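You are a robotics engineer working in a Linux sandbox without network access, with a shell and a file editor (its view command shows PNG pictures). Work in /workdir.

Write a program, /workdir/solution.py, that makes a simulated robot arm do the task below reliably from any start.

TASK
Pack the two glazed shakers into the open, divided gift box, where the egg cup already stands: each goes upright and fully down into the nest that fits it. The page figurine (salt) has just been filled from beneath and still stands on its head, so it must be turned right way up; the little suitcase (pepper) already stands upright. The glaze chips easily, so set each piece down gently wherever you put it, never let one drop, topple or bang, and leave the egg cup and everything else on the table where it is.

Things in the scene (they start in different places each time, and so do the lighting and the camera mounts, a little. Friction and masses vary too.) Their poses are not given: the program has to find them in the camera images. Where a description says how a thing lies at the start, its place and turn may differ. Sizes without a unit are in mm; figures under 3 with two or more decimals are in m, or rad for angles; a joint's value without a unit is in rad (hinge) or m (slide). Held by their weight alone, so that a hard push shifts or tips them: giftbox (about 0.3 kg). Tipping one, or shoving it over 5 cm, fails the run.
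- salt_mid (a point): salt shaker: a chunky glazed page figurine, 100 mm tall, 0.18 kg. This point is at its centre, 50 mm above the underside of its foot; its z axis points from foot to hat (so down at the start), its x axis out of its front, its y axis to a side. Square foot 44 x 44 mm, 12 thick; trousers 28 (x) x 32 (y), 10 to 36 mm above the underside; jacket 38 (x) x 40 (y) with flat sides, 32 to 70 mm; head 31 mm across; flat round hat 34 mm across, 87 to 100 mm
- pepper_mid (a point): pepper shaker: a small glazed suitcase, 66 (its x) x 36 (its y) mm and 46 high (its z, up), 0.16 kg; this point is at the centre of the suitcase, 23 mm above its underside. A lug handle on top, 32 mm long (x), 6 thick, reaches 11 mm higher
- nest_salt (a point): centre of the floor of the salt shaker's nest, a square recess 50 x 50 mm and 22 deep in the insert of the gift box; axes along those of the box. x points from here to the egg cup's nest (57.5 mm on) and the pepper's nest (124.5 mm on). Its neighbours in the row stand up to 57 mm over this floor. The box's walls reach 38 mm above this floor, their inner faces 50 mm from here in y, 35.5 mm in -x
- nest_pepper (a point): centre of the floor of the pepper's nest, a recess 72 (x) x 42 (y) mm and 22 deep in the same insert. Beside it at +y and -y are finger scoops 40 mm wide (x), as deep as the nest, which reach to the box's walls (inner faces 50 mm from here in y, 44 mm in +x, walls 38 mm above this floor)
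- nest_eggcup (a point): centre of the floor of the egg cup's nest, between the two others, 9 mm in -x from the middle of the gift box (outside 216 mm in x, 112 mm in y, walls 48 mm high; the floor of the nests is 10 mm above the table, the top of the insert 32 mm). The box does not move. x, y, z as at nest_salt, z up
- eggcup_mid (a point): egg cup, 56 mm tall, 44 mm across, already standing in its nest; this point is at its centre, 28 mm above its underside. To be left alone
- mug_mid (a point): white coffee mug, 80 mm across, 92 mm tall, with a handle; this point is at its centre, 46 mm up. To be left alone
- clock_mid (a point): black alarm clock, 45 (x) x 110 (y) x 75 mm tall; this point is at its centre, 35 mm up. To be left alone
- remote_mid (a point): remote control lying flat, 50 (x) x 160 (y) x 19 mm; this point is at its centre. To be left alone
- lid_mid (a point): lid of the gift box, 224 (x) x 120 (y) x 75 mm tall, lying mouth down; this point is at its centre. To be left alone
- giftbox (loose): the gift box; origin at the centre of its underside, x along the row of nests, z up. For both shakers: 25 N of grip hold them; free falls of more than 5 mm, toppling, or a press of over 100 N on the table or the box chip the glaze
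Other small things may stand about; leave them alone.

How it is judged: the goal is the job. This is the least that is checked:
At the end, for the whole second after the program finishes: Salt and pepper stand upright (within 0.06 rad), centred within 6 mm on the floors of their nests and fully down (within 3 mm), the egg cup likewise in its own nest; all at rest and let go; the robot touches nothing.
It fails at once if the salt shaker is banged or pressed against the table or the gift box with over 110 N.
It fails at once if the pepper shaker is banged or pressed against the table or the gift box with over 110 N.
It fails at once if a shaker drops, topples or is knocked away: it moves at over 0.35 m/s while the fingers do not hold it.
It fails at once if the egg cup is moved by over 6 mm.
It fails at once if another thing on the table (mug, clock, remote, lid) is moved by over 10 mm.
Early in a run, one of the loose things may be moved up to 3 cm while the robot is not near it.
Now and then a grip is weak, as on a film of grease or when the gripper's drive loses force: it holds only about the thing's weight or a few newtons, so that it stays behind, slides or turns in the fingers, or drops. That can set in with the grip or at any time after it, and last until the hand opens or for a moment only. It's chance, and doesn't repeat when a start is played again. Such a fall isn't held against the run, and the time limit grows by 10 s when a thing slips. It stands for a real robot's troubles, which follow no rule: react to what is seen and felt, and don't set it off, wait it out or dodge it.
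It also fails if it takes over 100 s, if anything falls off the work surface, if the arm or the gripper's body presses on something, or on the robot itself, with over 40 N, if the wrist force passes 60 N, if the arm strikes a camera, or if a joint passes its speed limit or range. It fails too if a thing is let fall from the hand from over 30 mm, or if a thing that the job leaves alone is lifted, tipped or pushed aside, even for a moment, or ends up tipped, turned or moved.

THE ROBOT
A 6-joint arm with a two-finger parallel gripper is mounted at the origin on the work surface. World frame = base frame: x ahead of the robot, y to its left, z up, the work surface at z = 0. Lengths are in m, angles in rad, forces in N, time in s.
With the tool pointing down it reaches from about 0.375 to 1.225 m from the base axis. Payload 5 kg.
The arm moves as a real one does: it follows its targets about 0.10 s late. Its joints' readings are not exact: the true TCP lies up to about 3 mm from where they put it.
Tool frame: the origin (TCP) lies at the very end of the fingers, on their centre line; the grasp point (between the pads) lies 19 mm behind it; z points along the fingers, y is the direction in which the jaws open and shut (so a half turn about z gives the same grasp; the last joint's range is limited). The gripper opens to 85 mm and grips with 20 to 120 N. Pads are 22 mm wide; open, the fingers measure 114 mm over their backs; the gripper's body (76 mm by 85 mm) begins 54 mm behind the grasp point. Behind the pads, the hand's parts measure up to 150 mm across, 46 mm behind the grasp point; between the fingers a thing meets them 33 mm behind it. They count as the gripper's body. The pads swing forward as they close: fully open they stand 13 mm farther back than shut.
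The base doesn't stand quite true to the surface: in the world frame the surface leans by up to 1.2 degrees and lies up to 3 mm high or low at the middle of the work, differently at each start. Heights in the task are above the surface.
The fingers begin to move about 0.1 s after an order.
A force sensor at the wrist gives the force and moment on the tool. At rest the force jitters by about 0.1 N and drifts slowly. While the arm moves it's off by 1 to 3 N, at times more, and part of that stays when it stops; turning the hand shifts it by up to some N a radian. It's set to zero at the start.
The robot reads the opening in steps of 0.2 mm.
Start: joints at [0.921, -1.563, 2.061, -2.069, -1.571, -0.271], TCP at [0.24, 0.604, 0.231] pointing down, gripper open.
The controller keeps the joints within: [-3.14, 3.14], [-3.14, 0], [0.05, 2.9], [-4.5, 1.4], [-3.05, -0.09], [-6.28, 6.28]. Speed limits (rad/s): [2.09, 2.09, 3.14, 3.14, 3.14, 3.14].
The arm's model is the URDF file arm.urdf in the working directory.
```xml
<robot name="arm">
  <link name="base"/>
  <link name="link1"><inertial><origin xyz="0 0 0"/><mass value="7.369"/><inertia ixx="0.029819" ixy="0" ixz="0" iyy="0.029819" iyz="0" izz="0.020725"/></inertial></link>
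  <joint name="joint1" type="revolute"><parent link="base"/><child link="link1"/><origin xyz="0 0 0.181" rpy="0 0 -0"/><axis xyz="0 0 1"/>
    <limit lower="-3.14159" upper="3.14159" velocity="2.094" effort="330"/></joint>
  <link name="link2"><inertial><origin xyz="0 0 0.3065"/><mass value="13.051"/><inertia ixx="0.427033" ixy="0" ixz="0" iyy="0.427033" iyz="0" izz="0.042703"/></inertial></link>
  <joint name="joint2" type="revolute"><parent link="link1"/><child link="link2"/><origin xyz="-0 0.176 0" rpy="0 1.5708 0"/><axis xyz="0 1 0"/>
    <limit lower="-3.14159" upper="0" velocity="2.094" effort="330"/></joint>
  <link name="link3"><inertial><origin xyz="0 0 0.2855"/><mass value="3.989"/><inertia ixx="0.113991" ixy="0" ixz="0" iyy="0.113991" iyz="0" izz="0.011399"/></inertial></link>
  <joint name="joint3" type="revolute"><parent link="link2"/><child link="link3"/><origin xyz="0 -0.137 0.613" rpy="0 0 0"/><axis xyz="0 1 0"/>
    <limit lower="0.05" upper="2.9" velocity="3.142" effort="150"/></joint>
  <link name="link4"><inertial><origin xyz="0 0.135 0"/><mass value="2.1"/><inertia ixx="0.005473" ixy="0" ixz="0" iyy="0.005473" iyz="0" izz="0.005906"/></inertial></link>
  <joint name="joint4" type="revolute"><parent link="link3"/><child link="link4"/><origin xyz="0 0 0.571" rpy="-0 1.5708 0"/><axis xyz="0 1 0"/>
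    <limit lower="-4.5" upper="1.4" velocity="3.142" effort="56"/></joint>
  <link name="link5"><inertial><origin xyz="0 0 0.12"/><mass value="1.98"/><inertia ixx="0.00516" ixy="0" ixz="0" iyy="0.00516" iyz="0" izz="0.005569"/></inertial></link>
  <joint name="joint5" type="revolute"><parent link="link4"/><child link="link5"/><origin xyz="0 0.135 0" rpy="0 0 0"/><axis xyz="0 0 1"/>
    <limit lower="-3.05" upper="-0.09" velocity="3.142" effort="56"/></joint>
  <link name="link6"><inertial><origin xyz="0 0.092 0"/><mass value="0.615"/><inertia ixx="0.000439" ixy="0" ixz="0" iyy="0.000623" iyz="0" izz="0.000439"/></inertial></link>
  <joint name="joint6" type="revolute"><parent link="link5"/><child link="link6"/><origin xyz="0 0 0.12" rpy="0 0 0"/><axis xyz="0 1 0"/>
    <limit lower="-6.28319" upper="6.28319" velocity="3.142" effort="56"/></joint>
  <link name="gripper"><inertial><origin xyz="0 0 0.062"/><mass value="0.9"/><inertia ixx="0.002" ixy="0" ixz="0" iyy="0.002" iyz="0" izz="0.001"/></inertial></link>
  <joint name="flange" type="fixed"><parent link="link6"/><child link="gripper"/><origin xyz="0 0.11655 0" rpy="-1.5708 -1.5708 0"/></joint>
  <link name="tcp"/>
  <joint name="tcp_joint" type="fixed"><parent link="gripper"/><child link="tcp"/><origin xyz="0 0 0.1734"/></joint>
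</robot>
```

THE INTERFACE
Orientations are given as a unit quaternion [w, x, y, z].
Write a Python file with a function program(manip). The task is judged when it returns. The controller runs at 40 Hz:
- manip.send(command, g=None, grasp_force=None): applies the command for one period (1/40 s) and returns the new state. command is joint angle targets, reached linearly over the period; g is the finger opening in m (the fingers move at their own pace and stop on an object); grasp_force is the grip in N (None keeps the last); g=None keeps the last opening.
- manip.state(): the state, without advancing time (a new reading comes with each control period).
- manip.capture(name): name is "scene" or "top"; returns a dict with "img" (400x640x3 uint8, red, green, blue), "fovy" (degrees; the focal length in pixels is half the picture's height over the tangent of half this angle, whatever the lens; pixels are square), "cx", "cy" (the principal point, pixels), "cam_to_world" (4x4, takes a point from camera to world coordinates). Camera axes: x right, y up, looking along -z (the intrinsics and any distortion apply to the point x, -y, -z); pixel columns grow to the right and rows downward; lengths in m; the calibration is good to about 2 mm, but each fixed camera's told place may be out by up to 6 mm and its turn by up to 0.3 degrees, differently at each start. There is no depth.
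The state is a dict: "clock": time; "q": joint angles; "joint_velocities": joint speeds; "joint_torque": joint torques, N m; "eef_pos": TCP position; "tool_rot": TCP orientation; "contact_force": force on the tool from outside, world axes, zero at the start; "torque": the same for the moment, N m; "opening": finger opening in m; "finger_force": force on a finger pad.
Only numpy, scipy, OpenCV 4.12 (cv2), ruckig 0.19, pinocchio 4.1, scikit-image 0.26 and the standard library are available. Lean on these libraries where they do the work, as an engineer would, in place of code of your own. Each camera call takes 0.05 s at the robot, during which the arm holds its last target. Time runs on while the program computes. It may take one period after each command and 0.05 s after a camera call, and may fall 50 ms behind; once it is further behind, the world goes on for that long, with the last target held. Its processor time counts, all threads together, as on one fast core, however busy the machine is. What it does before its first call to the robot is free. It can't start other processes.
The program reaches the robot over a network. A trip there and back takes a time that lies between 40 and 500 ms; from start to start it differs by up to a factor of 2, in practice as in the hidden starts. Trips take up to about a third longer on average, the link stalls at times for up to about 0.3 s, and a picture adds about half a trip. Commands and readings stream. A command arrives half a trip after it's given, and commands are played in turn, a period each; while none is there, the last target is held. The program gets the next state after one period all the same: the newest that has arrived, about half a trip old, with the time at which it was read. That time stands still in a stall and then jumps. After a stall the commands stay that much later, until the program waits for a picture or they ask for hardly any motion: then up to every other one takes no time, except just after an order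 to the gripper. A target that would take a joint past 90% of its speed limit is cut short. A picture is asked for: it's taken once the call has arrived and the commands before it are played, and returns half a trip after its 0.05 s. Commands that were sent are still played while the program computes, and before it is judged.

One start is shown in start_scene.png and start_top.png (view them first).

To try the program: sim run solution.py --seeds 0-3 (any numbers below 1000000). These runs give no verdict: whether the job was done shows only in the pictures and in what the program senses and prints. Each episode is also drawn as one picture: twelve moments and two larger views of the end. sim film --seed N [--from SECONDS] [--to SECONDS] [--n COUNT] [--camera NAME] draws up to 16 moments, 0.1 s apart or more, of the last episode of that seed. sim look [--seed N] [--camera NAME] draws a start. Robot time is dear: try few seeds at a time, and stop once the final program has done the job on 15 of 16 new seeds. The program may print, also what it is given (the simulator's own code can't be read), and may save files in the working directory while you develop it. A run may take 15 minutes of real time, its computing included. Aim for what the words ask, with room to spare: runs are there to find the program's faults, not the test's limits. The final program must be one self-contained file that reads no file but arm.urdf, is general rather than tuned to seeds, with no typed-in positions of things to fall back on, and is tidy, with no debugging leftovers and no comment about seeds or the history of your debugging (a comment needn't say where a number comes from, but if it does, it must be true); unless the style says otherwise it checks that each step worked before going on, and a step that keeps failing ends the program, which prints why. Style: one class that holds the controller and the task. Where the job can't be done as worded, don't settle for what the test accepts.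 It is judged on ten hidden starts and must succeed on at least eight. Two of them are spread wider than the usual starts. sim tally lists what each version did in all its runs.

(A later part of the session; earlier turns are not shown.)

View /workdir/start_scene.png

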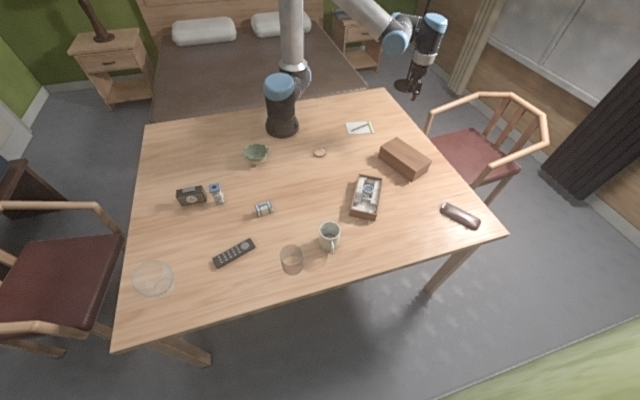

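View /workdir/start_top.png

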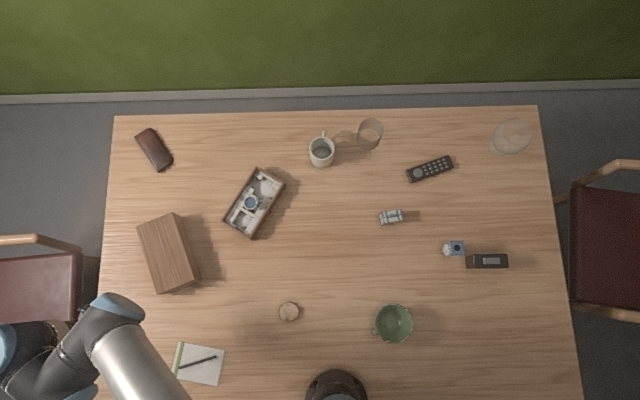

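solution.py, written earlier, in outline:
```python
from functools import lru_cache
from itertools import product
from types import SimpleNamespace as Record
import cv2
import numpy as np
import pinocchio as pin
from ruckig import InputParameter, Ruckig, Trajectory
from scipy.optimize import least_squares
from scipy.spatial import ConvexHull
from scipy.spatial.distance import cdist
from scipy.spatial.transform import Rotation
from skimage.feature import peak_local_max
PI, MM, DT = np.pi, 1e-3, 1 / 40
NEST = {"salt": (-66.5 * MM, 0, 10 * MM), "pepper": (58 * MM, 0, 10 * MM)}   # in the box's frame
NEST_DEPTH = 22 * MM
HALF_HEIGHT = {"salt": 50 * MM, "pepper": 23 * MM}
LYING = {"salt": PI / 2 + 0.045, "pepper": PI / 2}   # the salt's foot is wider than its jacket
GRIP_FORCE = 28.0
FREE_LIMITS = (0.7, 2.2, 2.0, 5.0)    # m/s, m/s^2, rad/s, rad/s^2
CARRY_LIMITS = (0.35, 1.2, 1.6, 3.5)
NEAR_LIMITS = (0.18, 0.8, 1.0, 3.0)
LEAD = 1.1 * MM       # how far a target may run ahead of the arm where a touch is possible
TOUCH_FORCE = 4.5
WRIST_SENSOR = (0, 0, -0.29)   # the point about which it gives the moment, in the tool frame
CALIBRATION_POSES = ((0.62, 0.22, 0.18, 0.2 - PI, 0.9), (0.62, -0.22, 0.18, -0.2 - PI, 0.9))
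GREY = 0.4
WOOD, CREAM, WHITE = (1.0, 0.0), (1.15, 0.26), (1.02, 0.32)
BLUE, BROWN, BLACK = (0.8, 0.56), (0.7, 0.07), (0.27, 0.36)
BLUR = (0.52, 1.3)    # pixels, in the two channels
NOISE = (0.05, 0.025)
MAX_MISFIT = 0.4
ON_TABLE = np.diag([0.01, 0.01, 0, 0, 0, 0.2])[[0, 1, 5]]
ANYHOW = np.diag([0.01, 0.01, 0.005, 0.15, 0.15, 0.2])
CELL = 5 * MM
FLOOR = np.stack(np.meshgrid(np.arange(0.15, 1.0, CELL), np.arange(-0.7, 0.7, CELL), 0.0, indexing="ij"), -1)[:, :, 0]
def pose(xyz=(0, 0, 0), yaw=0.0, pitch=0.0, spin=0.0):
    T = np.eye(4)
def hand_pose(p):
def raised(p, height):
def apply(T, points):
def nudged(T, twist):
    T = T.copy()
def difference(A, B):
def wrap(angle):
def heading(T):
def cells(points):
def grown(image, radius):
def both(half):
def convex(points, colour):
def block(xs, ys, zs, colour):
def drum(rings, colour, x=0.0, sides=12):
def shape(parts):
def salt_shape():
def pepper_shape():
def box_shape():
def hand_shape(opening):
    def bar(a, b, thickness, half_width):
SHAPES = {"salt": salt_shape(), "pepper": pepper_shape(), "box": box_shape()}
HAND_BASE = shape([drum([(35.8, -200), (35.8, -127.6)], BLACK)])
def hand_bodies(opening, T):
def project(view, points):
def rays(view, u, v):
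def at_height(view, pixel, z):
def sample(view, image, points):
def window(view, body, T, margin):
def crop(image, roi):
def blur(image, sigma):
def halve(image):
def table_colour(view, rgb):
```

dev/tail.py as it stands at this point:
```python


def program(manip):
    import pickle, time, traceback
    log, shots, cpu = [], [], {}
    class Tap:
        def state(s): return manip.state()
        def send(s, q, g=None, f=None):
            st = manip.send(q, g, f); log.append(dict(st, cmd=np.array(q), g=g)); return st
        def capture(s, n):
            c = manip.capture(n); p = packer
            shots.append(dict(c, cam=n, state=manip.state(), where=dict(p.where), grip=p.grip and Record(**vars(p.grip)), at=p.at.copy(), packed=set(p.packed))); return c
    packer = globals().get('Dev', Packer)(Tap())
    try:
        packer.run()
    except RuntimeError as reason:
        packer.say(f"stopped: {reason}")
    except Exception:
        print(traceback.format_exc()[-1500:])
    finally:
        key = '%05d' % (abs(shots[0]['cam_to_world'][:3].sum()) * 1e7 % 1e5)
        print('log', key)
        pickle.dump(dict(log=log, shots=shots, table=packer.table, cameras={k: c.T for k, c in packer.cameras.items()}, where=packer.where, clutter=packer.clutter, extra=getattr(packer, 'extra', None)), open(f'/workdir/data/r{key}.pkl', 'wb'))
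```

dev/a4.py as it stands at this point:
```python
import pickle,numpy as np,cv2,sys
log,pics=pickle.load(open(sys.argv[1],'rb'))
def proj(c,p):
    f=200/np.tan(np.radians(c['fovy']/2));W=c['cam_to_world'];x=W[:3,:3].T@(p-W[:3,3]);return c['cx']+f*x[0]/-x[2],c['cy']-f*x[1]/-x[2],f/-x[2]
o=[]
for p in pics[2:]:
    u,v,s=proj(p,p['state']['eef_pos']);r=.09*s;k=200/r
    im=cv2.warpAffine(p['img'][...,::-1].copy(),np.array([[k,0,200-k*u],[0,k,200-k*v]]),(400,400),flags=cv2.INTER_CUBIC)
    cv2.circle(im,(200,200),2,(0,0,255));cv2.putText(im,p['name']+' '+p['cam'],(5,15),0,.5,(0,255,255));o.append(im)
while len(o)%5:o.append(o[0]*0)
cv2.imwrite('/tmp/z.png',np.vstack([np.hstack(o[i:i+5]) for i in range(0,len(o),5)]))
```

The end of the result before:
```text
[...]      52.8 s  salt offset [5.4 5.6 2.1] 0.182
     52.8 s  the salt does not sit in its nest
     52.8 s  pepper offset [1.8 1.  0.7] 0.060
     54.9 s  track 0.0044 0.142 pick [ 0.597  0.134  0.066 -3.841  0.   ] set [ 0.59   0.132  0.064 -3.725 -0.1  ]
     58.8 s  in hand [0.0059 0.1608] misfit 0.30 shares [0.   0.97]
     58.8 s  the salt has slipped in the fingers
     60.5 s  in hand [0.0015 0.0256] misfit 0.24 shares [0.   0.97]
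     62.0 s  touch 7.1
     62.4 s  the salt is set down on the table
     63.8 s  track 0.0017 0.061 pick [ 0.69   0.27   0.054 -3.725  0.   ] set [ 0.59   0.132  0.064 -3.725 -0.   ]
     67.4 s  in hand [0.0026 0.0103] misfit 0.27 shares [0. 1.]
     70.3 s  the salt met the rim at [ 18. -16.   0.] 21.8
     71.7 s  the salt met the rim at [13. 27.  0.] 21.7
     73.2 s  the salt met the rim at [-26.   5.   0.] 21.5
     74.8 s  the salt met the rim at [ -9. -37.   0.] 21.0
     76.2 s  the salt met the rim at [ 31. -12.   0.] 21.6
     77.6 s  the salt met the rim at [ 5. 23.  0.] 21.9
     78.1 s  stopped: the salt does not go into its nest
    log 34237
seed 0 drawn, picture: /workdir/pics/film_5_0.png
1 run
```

```bash
cd /workdir; cat > dev/u.py <<'E'
import os
os.environ['OMP_NUM_THREADS']=os.environ['OPENBLAS_NUM_THREADS']='1'
import sys;sys.path.insert(0,'/workdir');os.chdir('/workdir')
import pickle,numpy as np,cv2,time,glob
import solution as S;from solution import *
np.set_printoptions(precision=3,suppress=True,linewidth=200)
class Replay:
    def __init__(s,d):s.d=d;s.st=d['shots'][0]['state'];s.queue=[]
    def state(s):return s.st
    def send(s,*a):return s.st
    def capture(s,n):c=s.queue.pop(0);s.st=c['state'];return c
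def load(key,cal=True):
    d=pickle.load(open(f'data/r{key}.pkl','rb'));m=Replay(d);p=Packer(m);p.settle=lambda *a:None;p.d=d
    p.first=goto(p,0)
    if cal:
        p.table=d['table'];p.clutter=d['clutter']
        for k in p.cameras:p.cameras[k].T=d['cameras'][k]
        p.first=p.reference=goto(p,0);p.reference=p.first[0]
    return p
def goto(p,i):
    sh=p.d['shots'][2*i:2*i+2];p.manip.queue=list(sh);V=p.look();c=sh[0]
    p.where=dict(c['where']);p.grip=c['grip'] and Record(**vars(c['grip']));p.at=c['at'].copy();p.q=np.array(c['state']['q']);p.packed=set(c['packed']);p.jaws=c['state']['opening'];return V
def overlay(v,bodies,size=400,m=8,txt='',lines=True):
    roi=window(v,*bodies[0],m);k=max(2,int(size/max(roi[2]-roi[0],roi[3]-roi[1])))
    f,_,_,own=render(v,roi,bodies,k);im=cv2.resize(crop(v.rgb,roi)[...,::-1].copy(),None,fx=k,fy=k,interpolation=cv2.INTER_CUBIC)
    im=(im*(.6+.4*cv2.resize(crop(v.free,roi),None,fx=k,fy=k,interpolation=0))[...,None]).astype('u1')
    e=((f!=np.roll(f,1,0))|(f!=np.roll(f,1,1)))&lines;im[e&own]=im[e&own]*.5+np.array([0,0,127]);im[e&~own]=im[e&~own]*.7+np.array([0,70,0])
    o=np.zeros((size,size,3),'u1');im=im[:size,:size];o[:im.shape[0],:im.shape[1]]=im;cv2.putText(o,txt,(3,14),0,.5,(0,255,255));return o
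def sheet(o,n=5,fn='/tmp/z.png'):
    o=list(o)
    while len(o)%n:o.append(o[0]*0)
    cv2.imwrite(fn,np.vstack([np.hstack(o[i:i+n]) for i in range(0,len(o),n)]))
E
cat > dev/show.py <<'E'
from u import *
p=load(sys.argv[1]);o=[];N=len(p.d['shots'])//2
for i in (eval(sys.argv[2]) if len(sys.argv)>2 else range(3,N)):
    V=goto(p,i);t=f"{i} t={p.state['clock']:.1f}"
    nxt=p.d['shots'][2*i+2]['where'] if i+1<N else p.d['where']
    if p.grip: B=[[(SHAPES[p.grip.name],p.measured()@p.grip.held)]+p.occluders(p.grip.name)];t+=' held'
    else: B=[[(SHAPES[n],nxt[n])]+p.occluders(n) for n in ([n for n in NEST if n not in p.packed][:1] or NEST)]
    for b in B:
      for v in V:o.append(overlay(v,b,330,txt=t))
sheet(o,6)
E
cat > dev/force.py <<'E'
from u import *
p=load(sys.argv[1]);a,b=map(float,sys.argv[2:4])
for l in p.d['log']:
    if a<l['clock']<b: print(f"{l['clock']:.2f} cmd {p.fk(l['cmd'])[2,3]*1000:.1f} z {p.fk(l['q'])[2,3]*1000:.1f}",l['contact_force'].round(1),l['torque'].round(2),f"{l['opening']*1000:.1f} {l['finger_force']:.0f}")
E
python3 dev/force.py 34237 11.2 12.3; python3 dev/show.py 34237
```

View /tmp/z.png

```text
11.47 cmd 48.1 z 48.3 [-0.1 -0.3 -3. ] [ 1.68 -1.05 -0.02] 43.5 29
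11.49 cmd 47.3 z 48.3 [-0.3 -0.4 -2.8] [ 1.68 -1.04 -0.  ] 43.5 29
11.52 cmd 46.2 z 48.3 [-0.2 -0.3 -2.8] [ 1.69 -1.05 -0.01] 43.5 29
11.55 cmd 44.7 z 48.3 [ 0.  -0.1 -2.9] [ 1.68 -1.04 -0.  ] 43.5 29
11.57 cmd 42.8 z 48.3 [-0.2 -0.3 -2.9] [ 1.68 -1.05 -0.  ] 43.5 29
11.58 cmd 40.8 z 48.3 [-0.2 -0.4 -2.8] [ 1.67 -1.02 -0.02] 43.5 29
11.62 cmd 38.8 z 48.1 [-0.3 -0.4 -2.2] [ 1.64 -1.02 -0.  ] 43.5 29
11.65 cmd 36.8 z 47.7 [-0.2 -0.3 -1.8] [ 1.61 -0.99 -0.01] 43.5 29
11.68 cmd 34.8 z 47.1 [-0.3 -0.9 -1.7] [ 1.57 -0.99 -0.02] 43.5 29
11.69 cmd 32.8 z 46.6 [-0.3 -0.8 -1.3] [ 1.59 -0.99  0.  ] 43.5 29
11.72 cmd 30.8 z 45.4 [ 0.  -0.7 -1.7] [ 1.6  -0.99  0.02] 43.5 29
11.75 cmd 28.8 z 43.5 [ 0.1 -1.1 -1.9] [ 1.64 -1.    0.  ] 43.5 29
11.78 cmd 26.8 z 41.7 [-0.  -0.6 -2. ] [ 1.68 -1.02 -0.  ] 43.5 29
11.79 cmd 24.8 z 40.5 [-0.3 -0.7 -1.5] [ 1.41 -0.88  0.01] 43.5 29
11.82 cmd 23.1 z 38.0 [-0.9 -0.8 -1.2] [ 1.41 -0.86 -0.02] 43.5 29
11.84 cmd 21.8 z 36.7 [-0.4 -1.2 -1.7] [ 1.49 -0.94  0.04] 43.5 29
11.87 cmd 20.7 z 34.7 [-0.6  1.2  2.5] [ 0.67 -0.33 -0.09] 43.5 29
11.89 cmd 34.7 z 32.8 [1.1 0.1 3.4] [ 0.38 -0.24 -0.02] 43.5 30
11.93 cmd 34.7 z 30.2 [1.1 0.4 4.1] [ 0.39 -0.26 -0.  ] 43.5 30
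11.95 cmd 34.7 z 28.3 [1.7 0.4 3.1] [ 0.4  -0.29  0.01] 43.5 30
11.97 cmd 34.7 z 26.4 [0.9 0.4 3.1] [ 0.4  -0.27  0.01] 43.5 30
12.00 cmd 34.7 z 24.8 [1.5 1.1 6.2] [-0.05 -0.06  0.02] 43.5 30
12.02 cmd 34.7 z 24.3 [ 3.6  0.3 -0.9] [ 0.43 -0.81  0.48] 43.5 30
12.04 cmd 34.7 z 25.5 [-2.  -1.2 -7.9] [ 2.24 -1.21 -0.15] 43.5 29
12.07 cmd 34.7 z 28.9 [-0.3  0.4 -2. ] [ 1.71 -0.97 -0.08] 43.5 29
12.10 cmd 34.7 z 31.1 [ 0.1 -0.2 -1.3] [ 1.56 -0.96 -0.  ] 43.5 29
12.12 cmd 34.7 z 32.2 [ 0.5 -0.4 -0.7] [ 1.5  -0.96  0.03] 43.5 29
12.14 cmd 34.7 z 33.4 [ 0.4 -0.4 -1.7] [ 1.55 -1.    0.02] 43.5 29
12.18 cmd 34.7 z 34.1 [ 0.  -0.4 -2.4] [ 1.63 -1.03  0.01] 43.5 29
12.20 cmd 34.7 z 34.4 [ 0.  -0.3 -2.3] [ 1.65 -1.03 -0.02] 43.5 29
12.22 cmd 34.7 z 34.5 [-0.3 -0.2 -2.6] [ 1.66 -1.03 -0.  ] 43.5 29
12.25 cmd 34.7 z 34.6 [-0.1 -0.  -2.7] [ 1.68 -1.03 -0.01] 43.5 29
12.27 cmd 34.7 z 34.6 [-0.4 -0.4 -2.8] [ 1.68 -1.04 -0.01] 43.5 29
12.29 cmd 34.7 z 34.6 [-0.4 -0.2 -2.8] [ 1.67 -1.04 -0.02] 43.5 29
```

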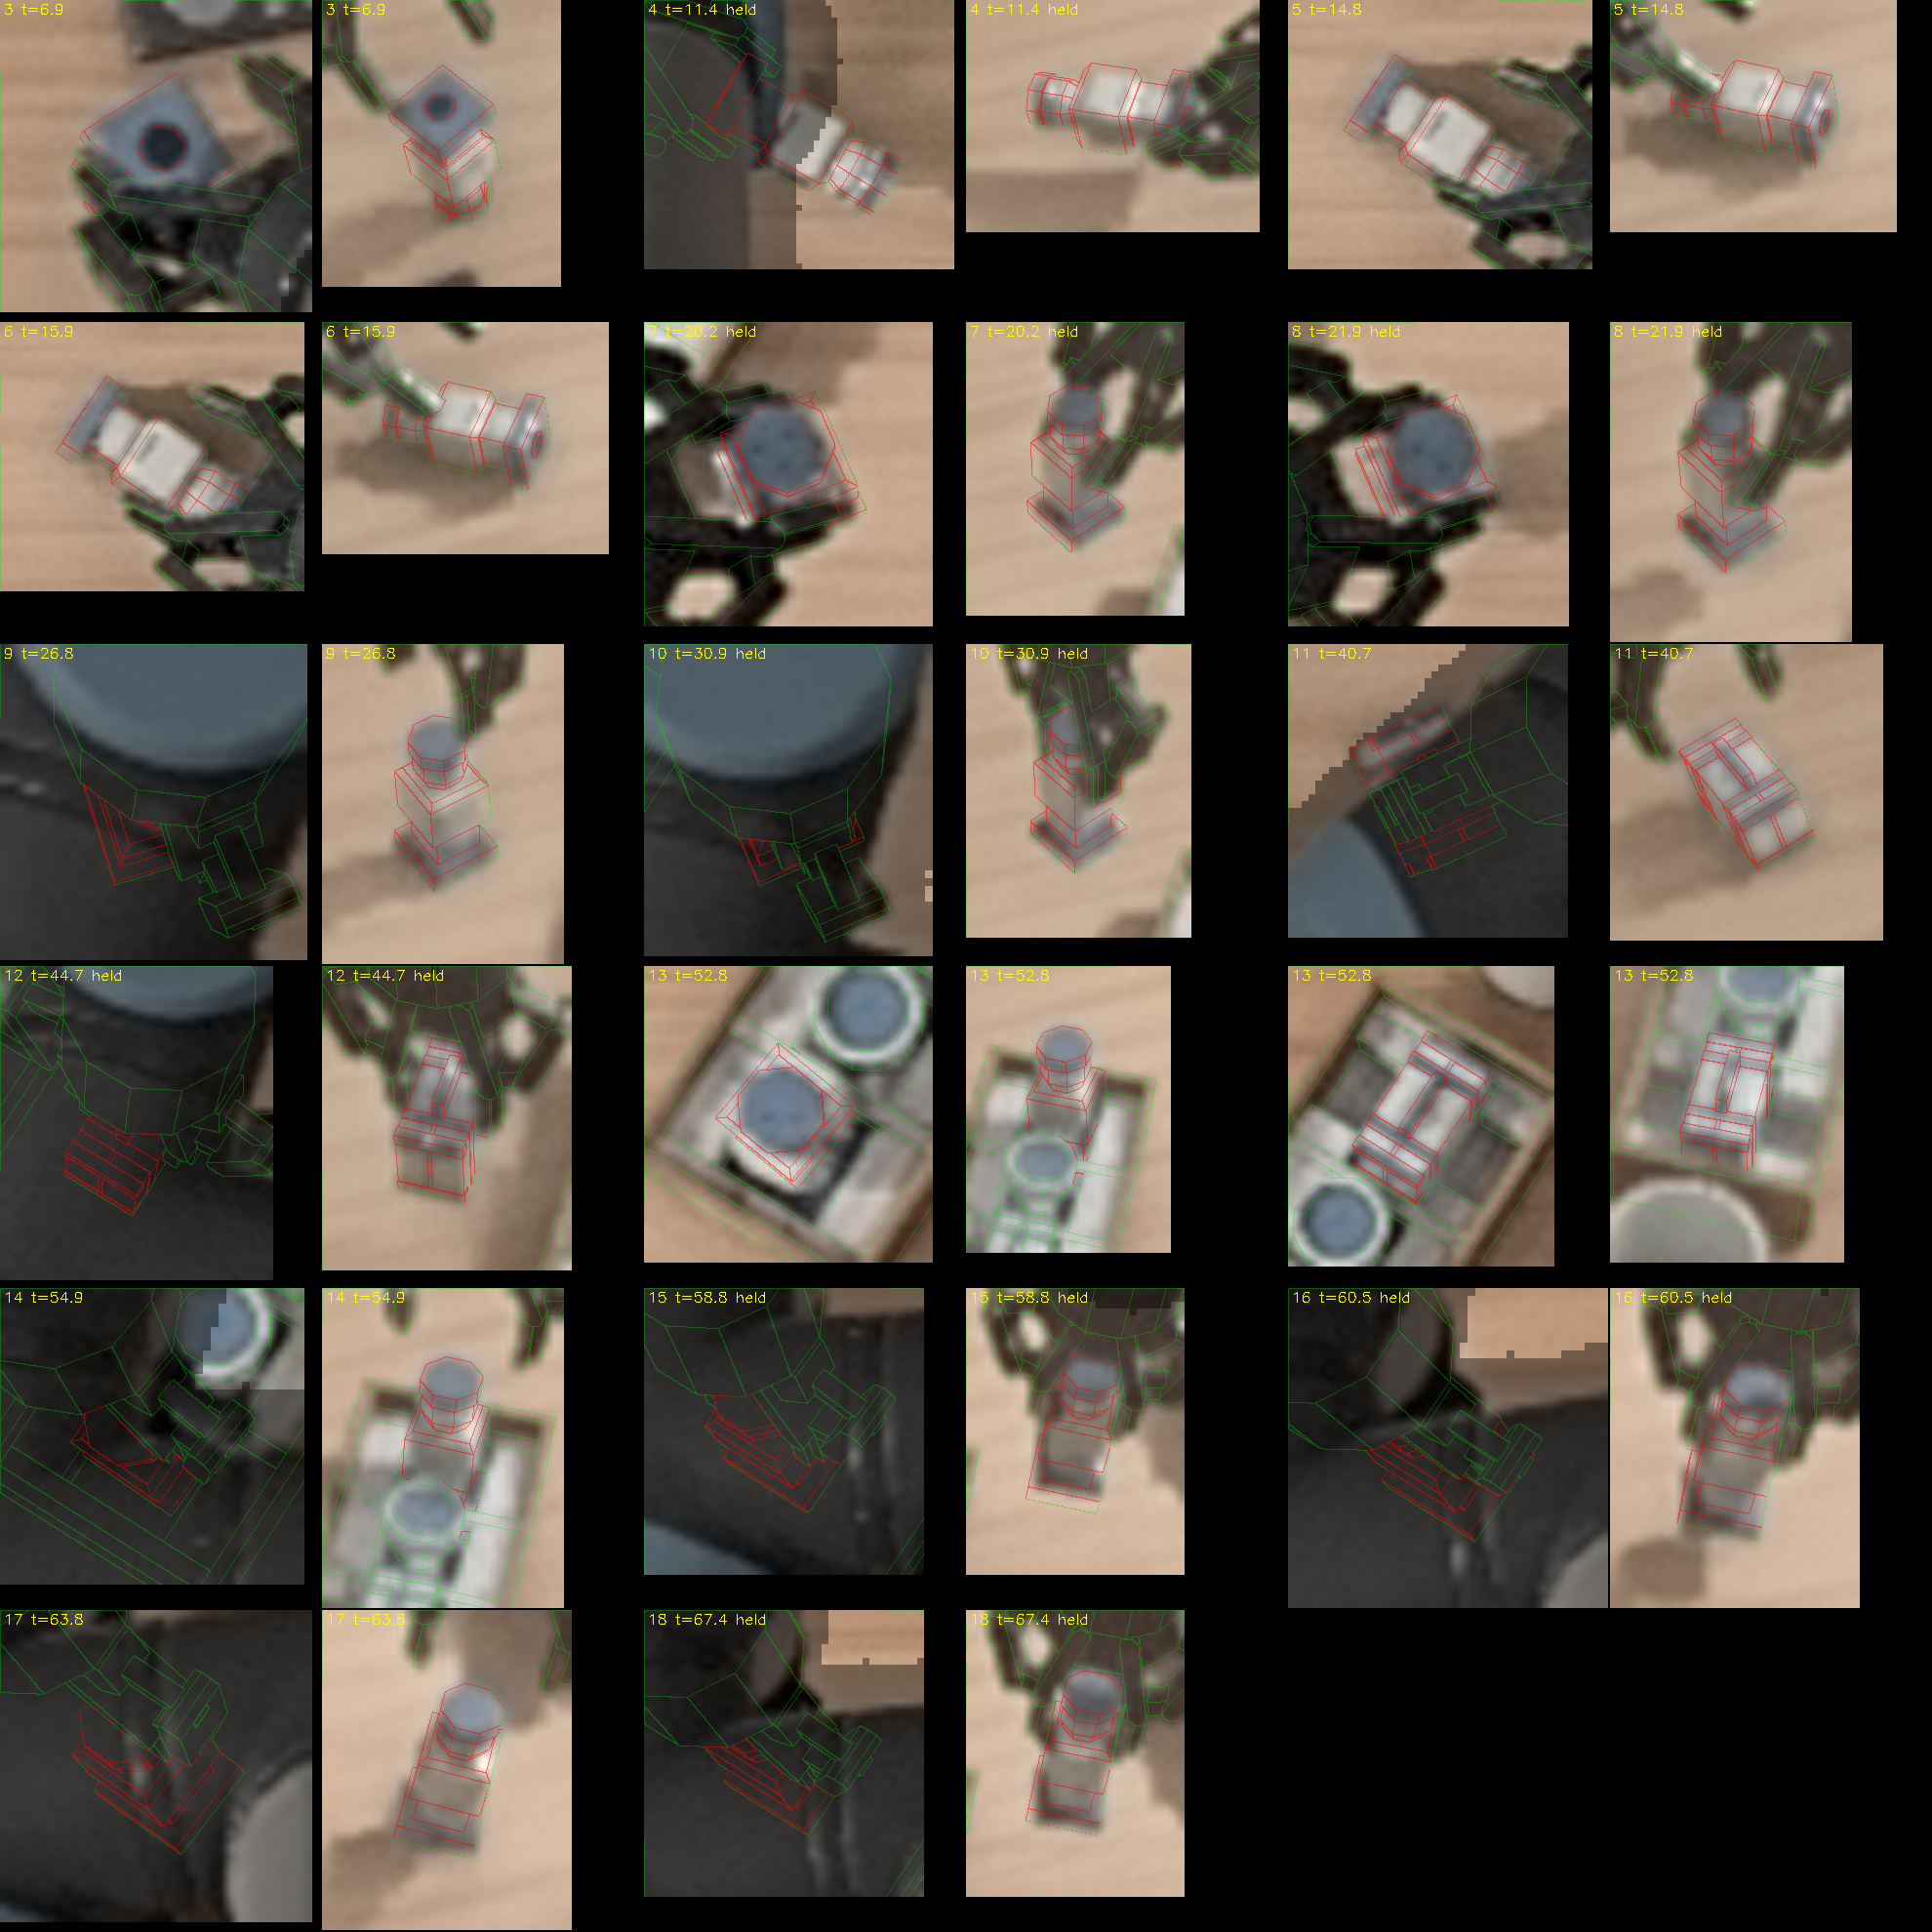

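```bash
cd /workdir; sim film --seed 0 --from 11.4 --to 12.9 --n 16 --camera scene; cat > dev/t8.py <<'E'
from u import *
_,p2=pickle.load(open('data/explore2.pkl','rb'));_,p1=pickle.load(open('data/explore.pkl','rb'))
def mk(c):
    v=Record(name=c['cam'],T=c['cam_to_world'].copy(),f=200/np.tan(np.radians(c['fovy']/2)),centre=np.array([c['cx'],c['cy']])-.5,rgb=c['img'])
    v.T=nudged(v.T,-np.array([6,-1.5,1.3,1.3,3.4,-3.6] if v.name=='top' else [-.7,-1.8,2.7,2.6,2.6,-1.8])*1e-3)
    v.img=features(c['img'],np.full((400,640,3),(180,150,125),'f4'));v.free=np.ones((400,640),np.float32);v.backdrop=np.full((400,640,2),WOOD,'f4')
    s=c['state'];v.hand=np.eye(4);v.hand[:3,:3]=Rotation.from_quat(s['tool_rot'],scalar_first=True).as_matrix();v.hand[:3,3]=s['eef_pos'];v.op=s['opening'];return v
def ortho(v,T,axes,off,r=.06):
    u=np.linspace(-r,r,600);P=np.zeros((600,600,3));P[...,axes[0]]=u[None];P[...,axes[1]]=-u[:,None];P[...,axes[2]]=off
    im=cv2.remap(v.rgb[...,::-1].copy(),project(v,apply(T,P))[0].astype('f4'),None,cv2.INTER_LANCZOS4)
    for k in range(0,600,50): im[k,::4]=(0,255,255);im[::4,k]=(0,255,255)
    return im
o=[]
V=[mk(c) for c in p2 if c['name']=='salt'][:3]
Tp=pose((0,0,0),0,PI+.6);held=np.linalg.solve(Tp,pose(-Tp[:3,2]*.014+[0,0,-.044],0,PI))
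v=V[1];F=np.array([[*v.hand[:3,0]*.01,0,0,0],[*v.hand[:3,2]*.01,0,0,0],[0,0,0,*v.hand[:3,1]*.1]])
T=refine([v],SHAPES['salt'],v.hand@held,F,hand_bodies(v.op,v.hand),30);print(np.linalg.solve(v.hand,T)-held);held=np.linalg.solve(v.hand,T)
for v in V:o.append(overlay(v,[(SHAPES['salt'],v.hand@held)]+hand_bodies(v.op,v.hand),600))
for v in V[1:]:o.append(ortho(v,v.hand@held,(0,2,1),0.0))
v=mk([c for c in p2 if c['name']=='salthold'][2]);o.append(overlay(v,[(SHAPES['salt'],v.hand@held)]+hand_bodies(v.op,v.hand),600))
Vp=[mk(c) for c in p1 if c['name']=='pep']
hp=pose((0,0,-.003),0,PI);v=Vp[1]
F=np.array([[*v.hand[:3,0]*.01,0,0,0],[*v.hand[:3,2]*.01,0,0,0],[0,0,0,*v.hand[:3,1]*.1]])
T=refine([v],SHAPES['pepper'],v.hand@hp,F,hand_bodies(v.op,v.hand),30);hp=np.linalg.solve(v.hand,T);print(hp)
for v in Vp:o.append(overlay(v,[(SHAPES['pepper'],v.hand@hp)]+hand_bodies(v.op,v.hand),600))
sheet(o,3)
E
python3 dev/t8.py; ls -t pics | head -2
```

View /tmp/z.png

```text
picture: /workdir/pics/part_0_0.png
[[-0.  0. -0. -0.]
 [ 0.  0.  0. -0.]
 [ 0.  0. -0. -0.]
 [ 0.  0.  0.  0.]]
[[-1.    -0.     0.002 -0.002]
 [ 0.     1.    -0.    -0.   ]
 [-0.002  0.    -1.    -0.003]
 [ 0.     0.     0.     1.   ]]
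part_0_0.png
film_5_0.png
```

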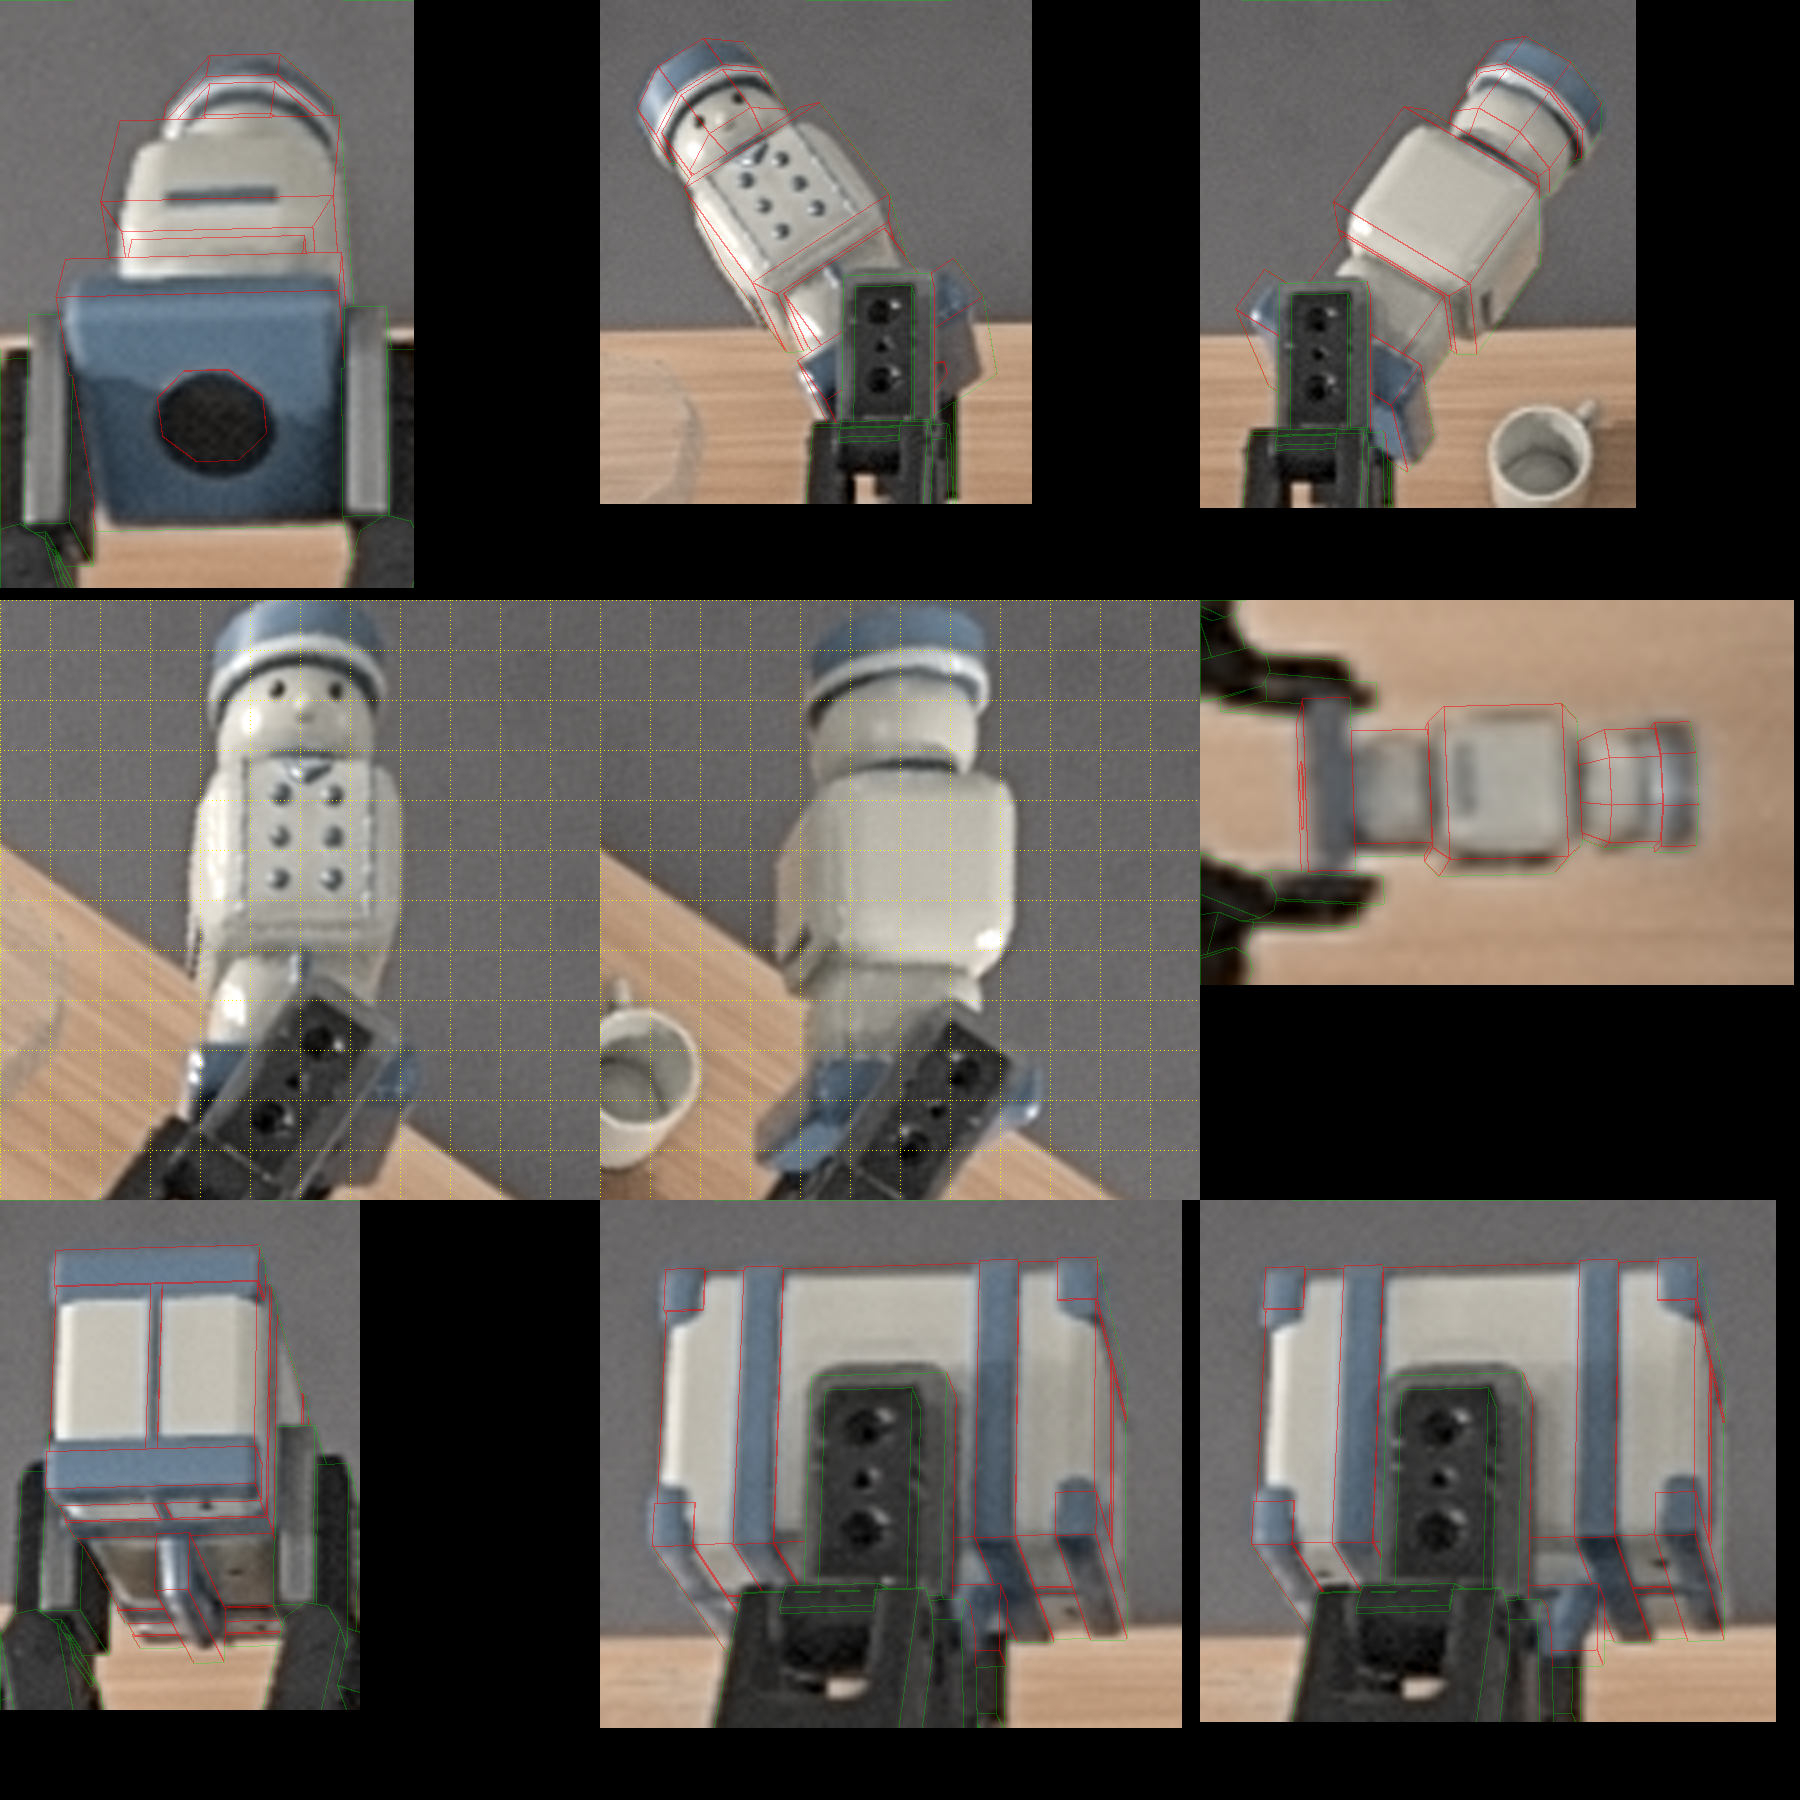

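View /workdir/pics/part_0_0.png

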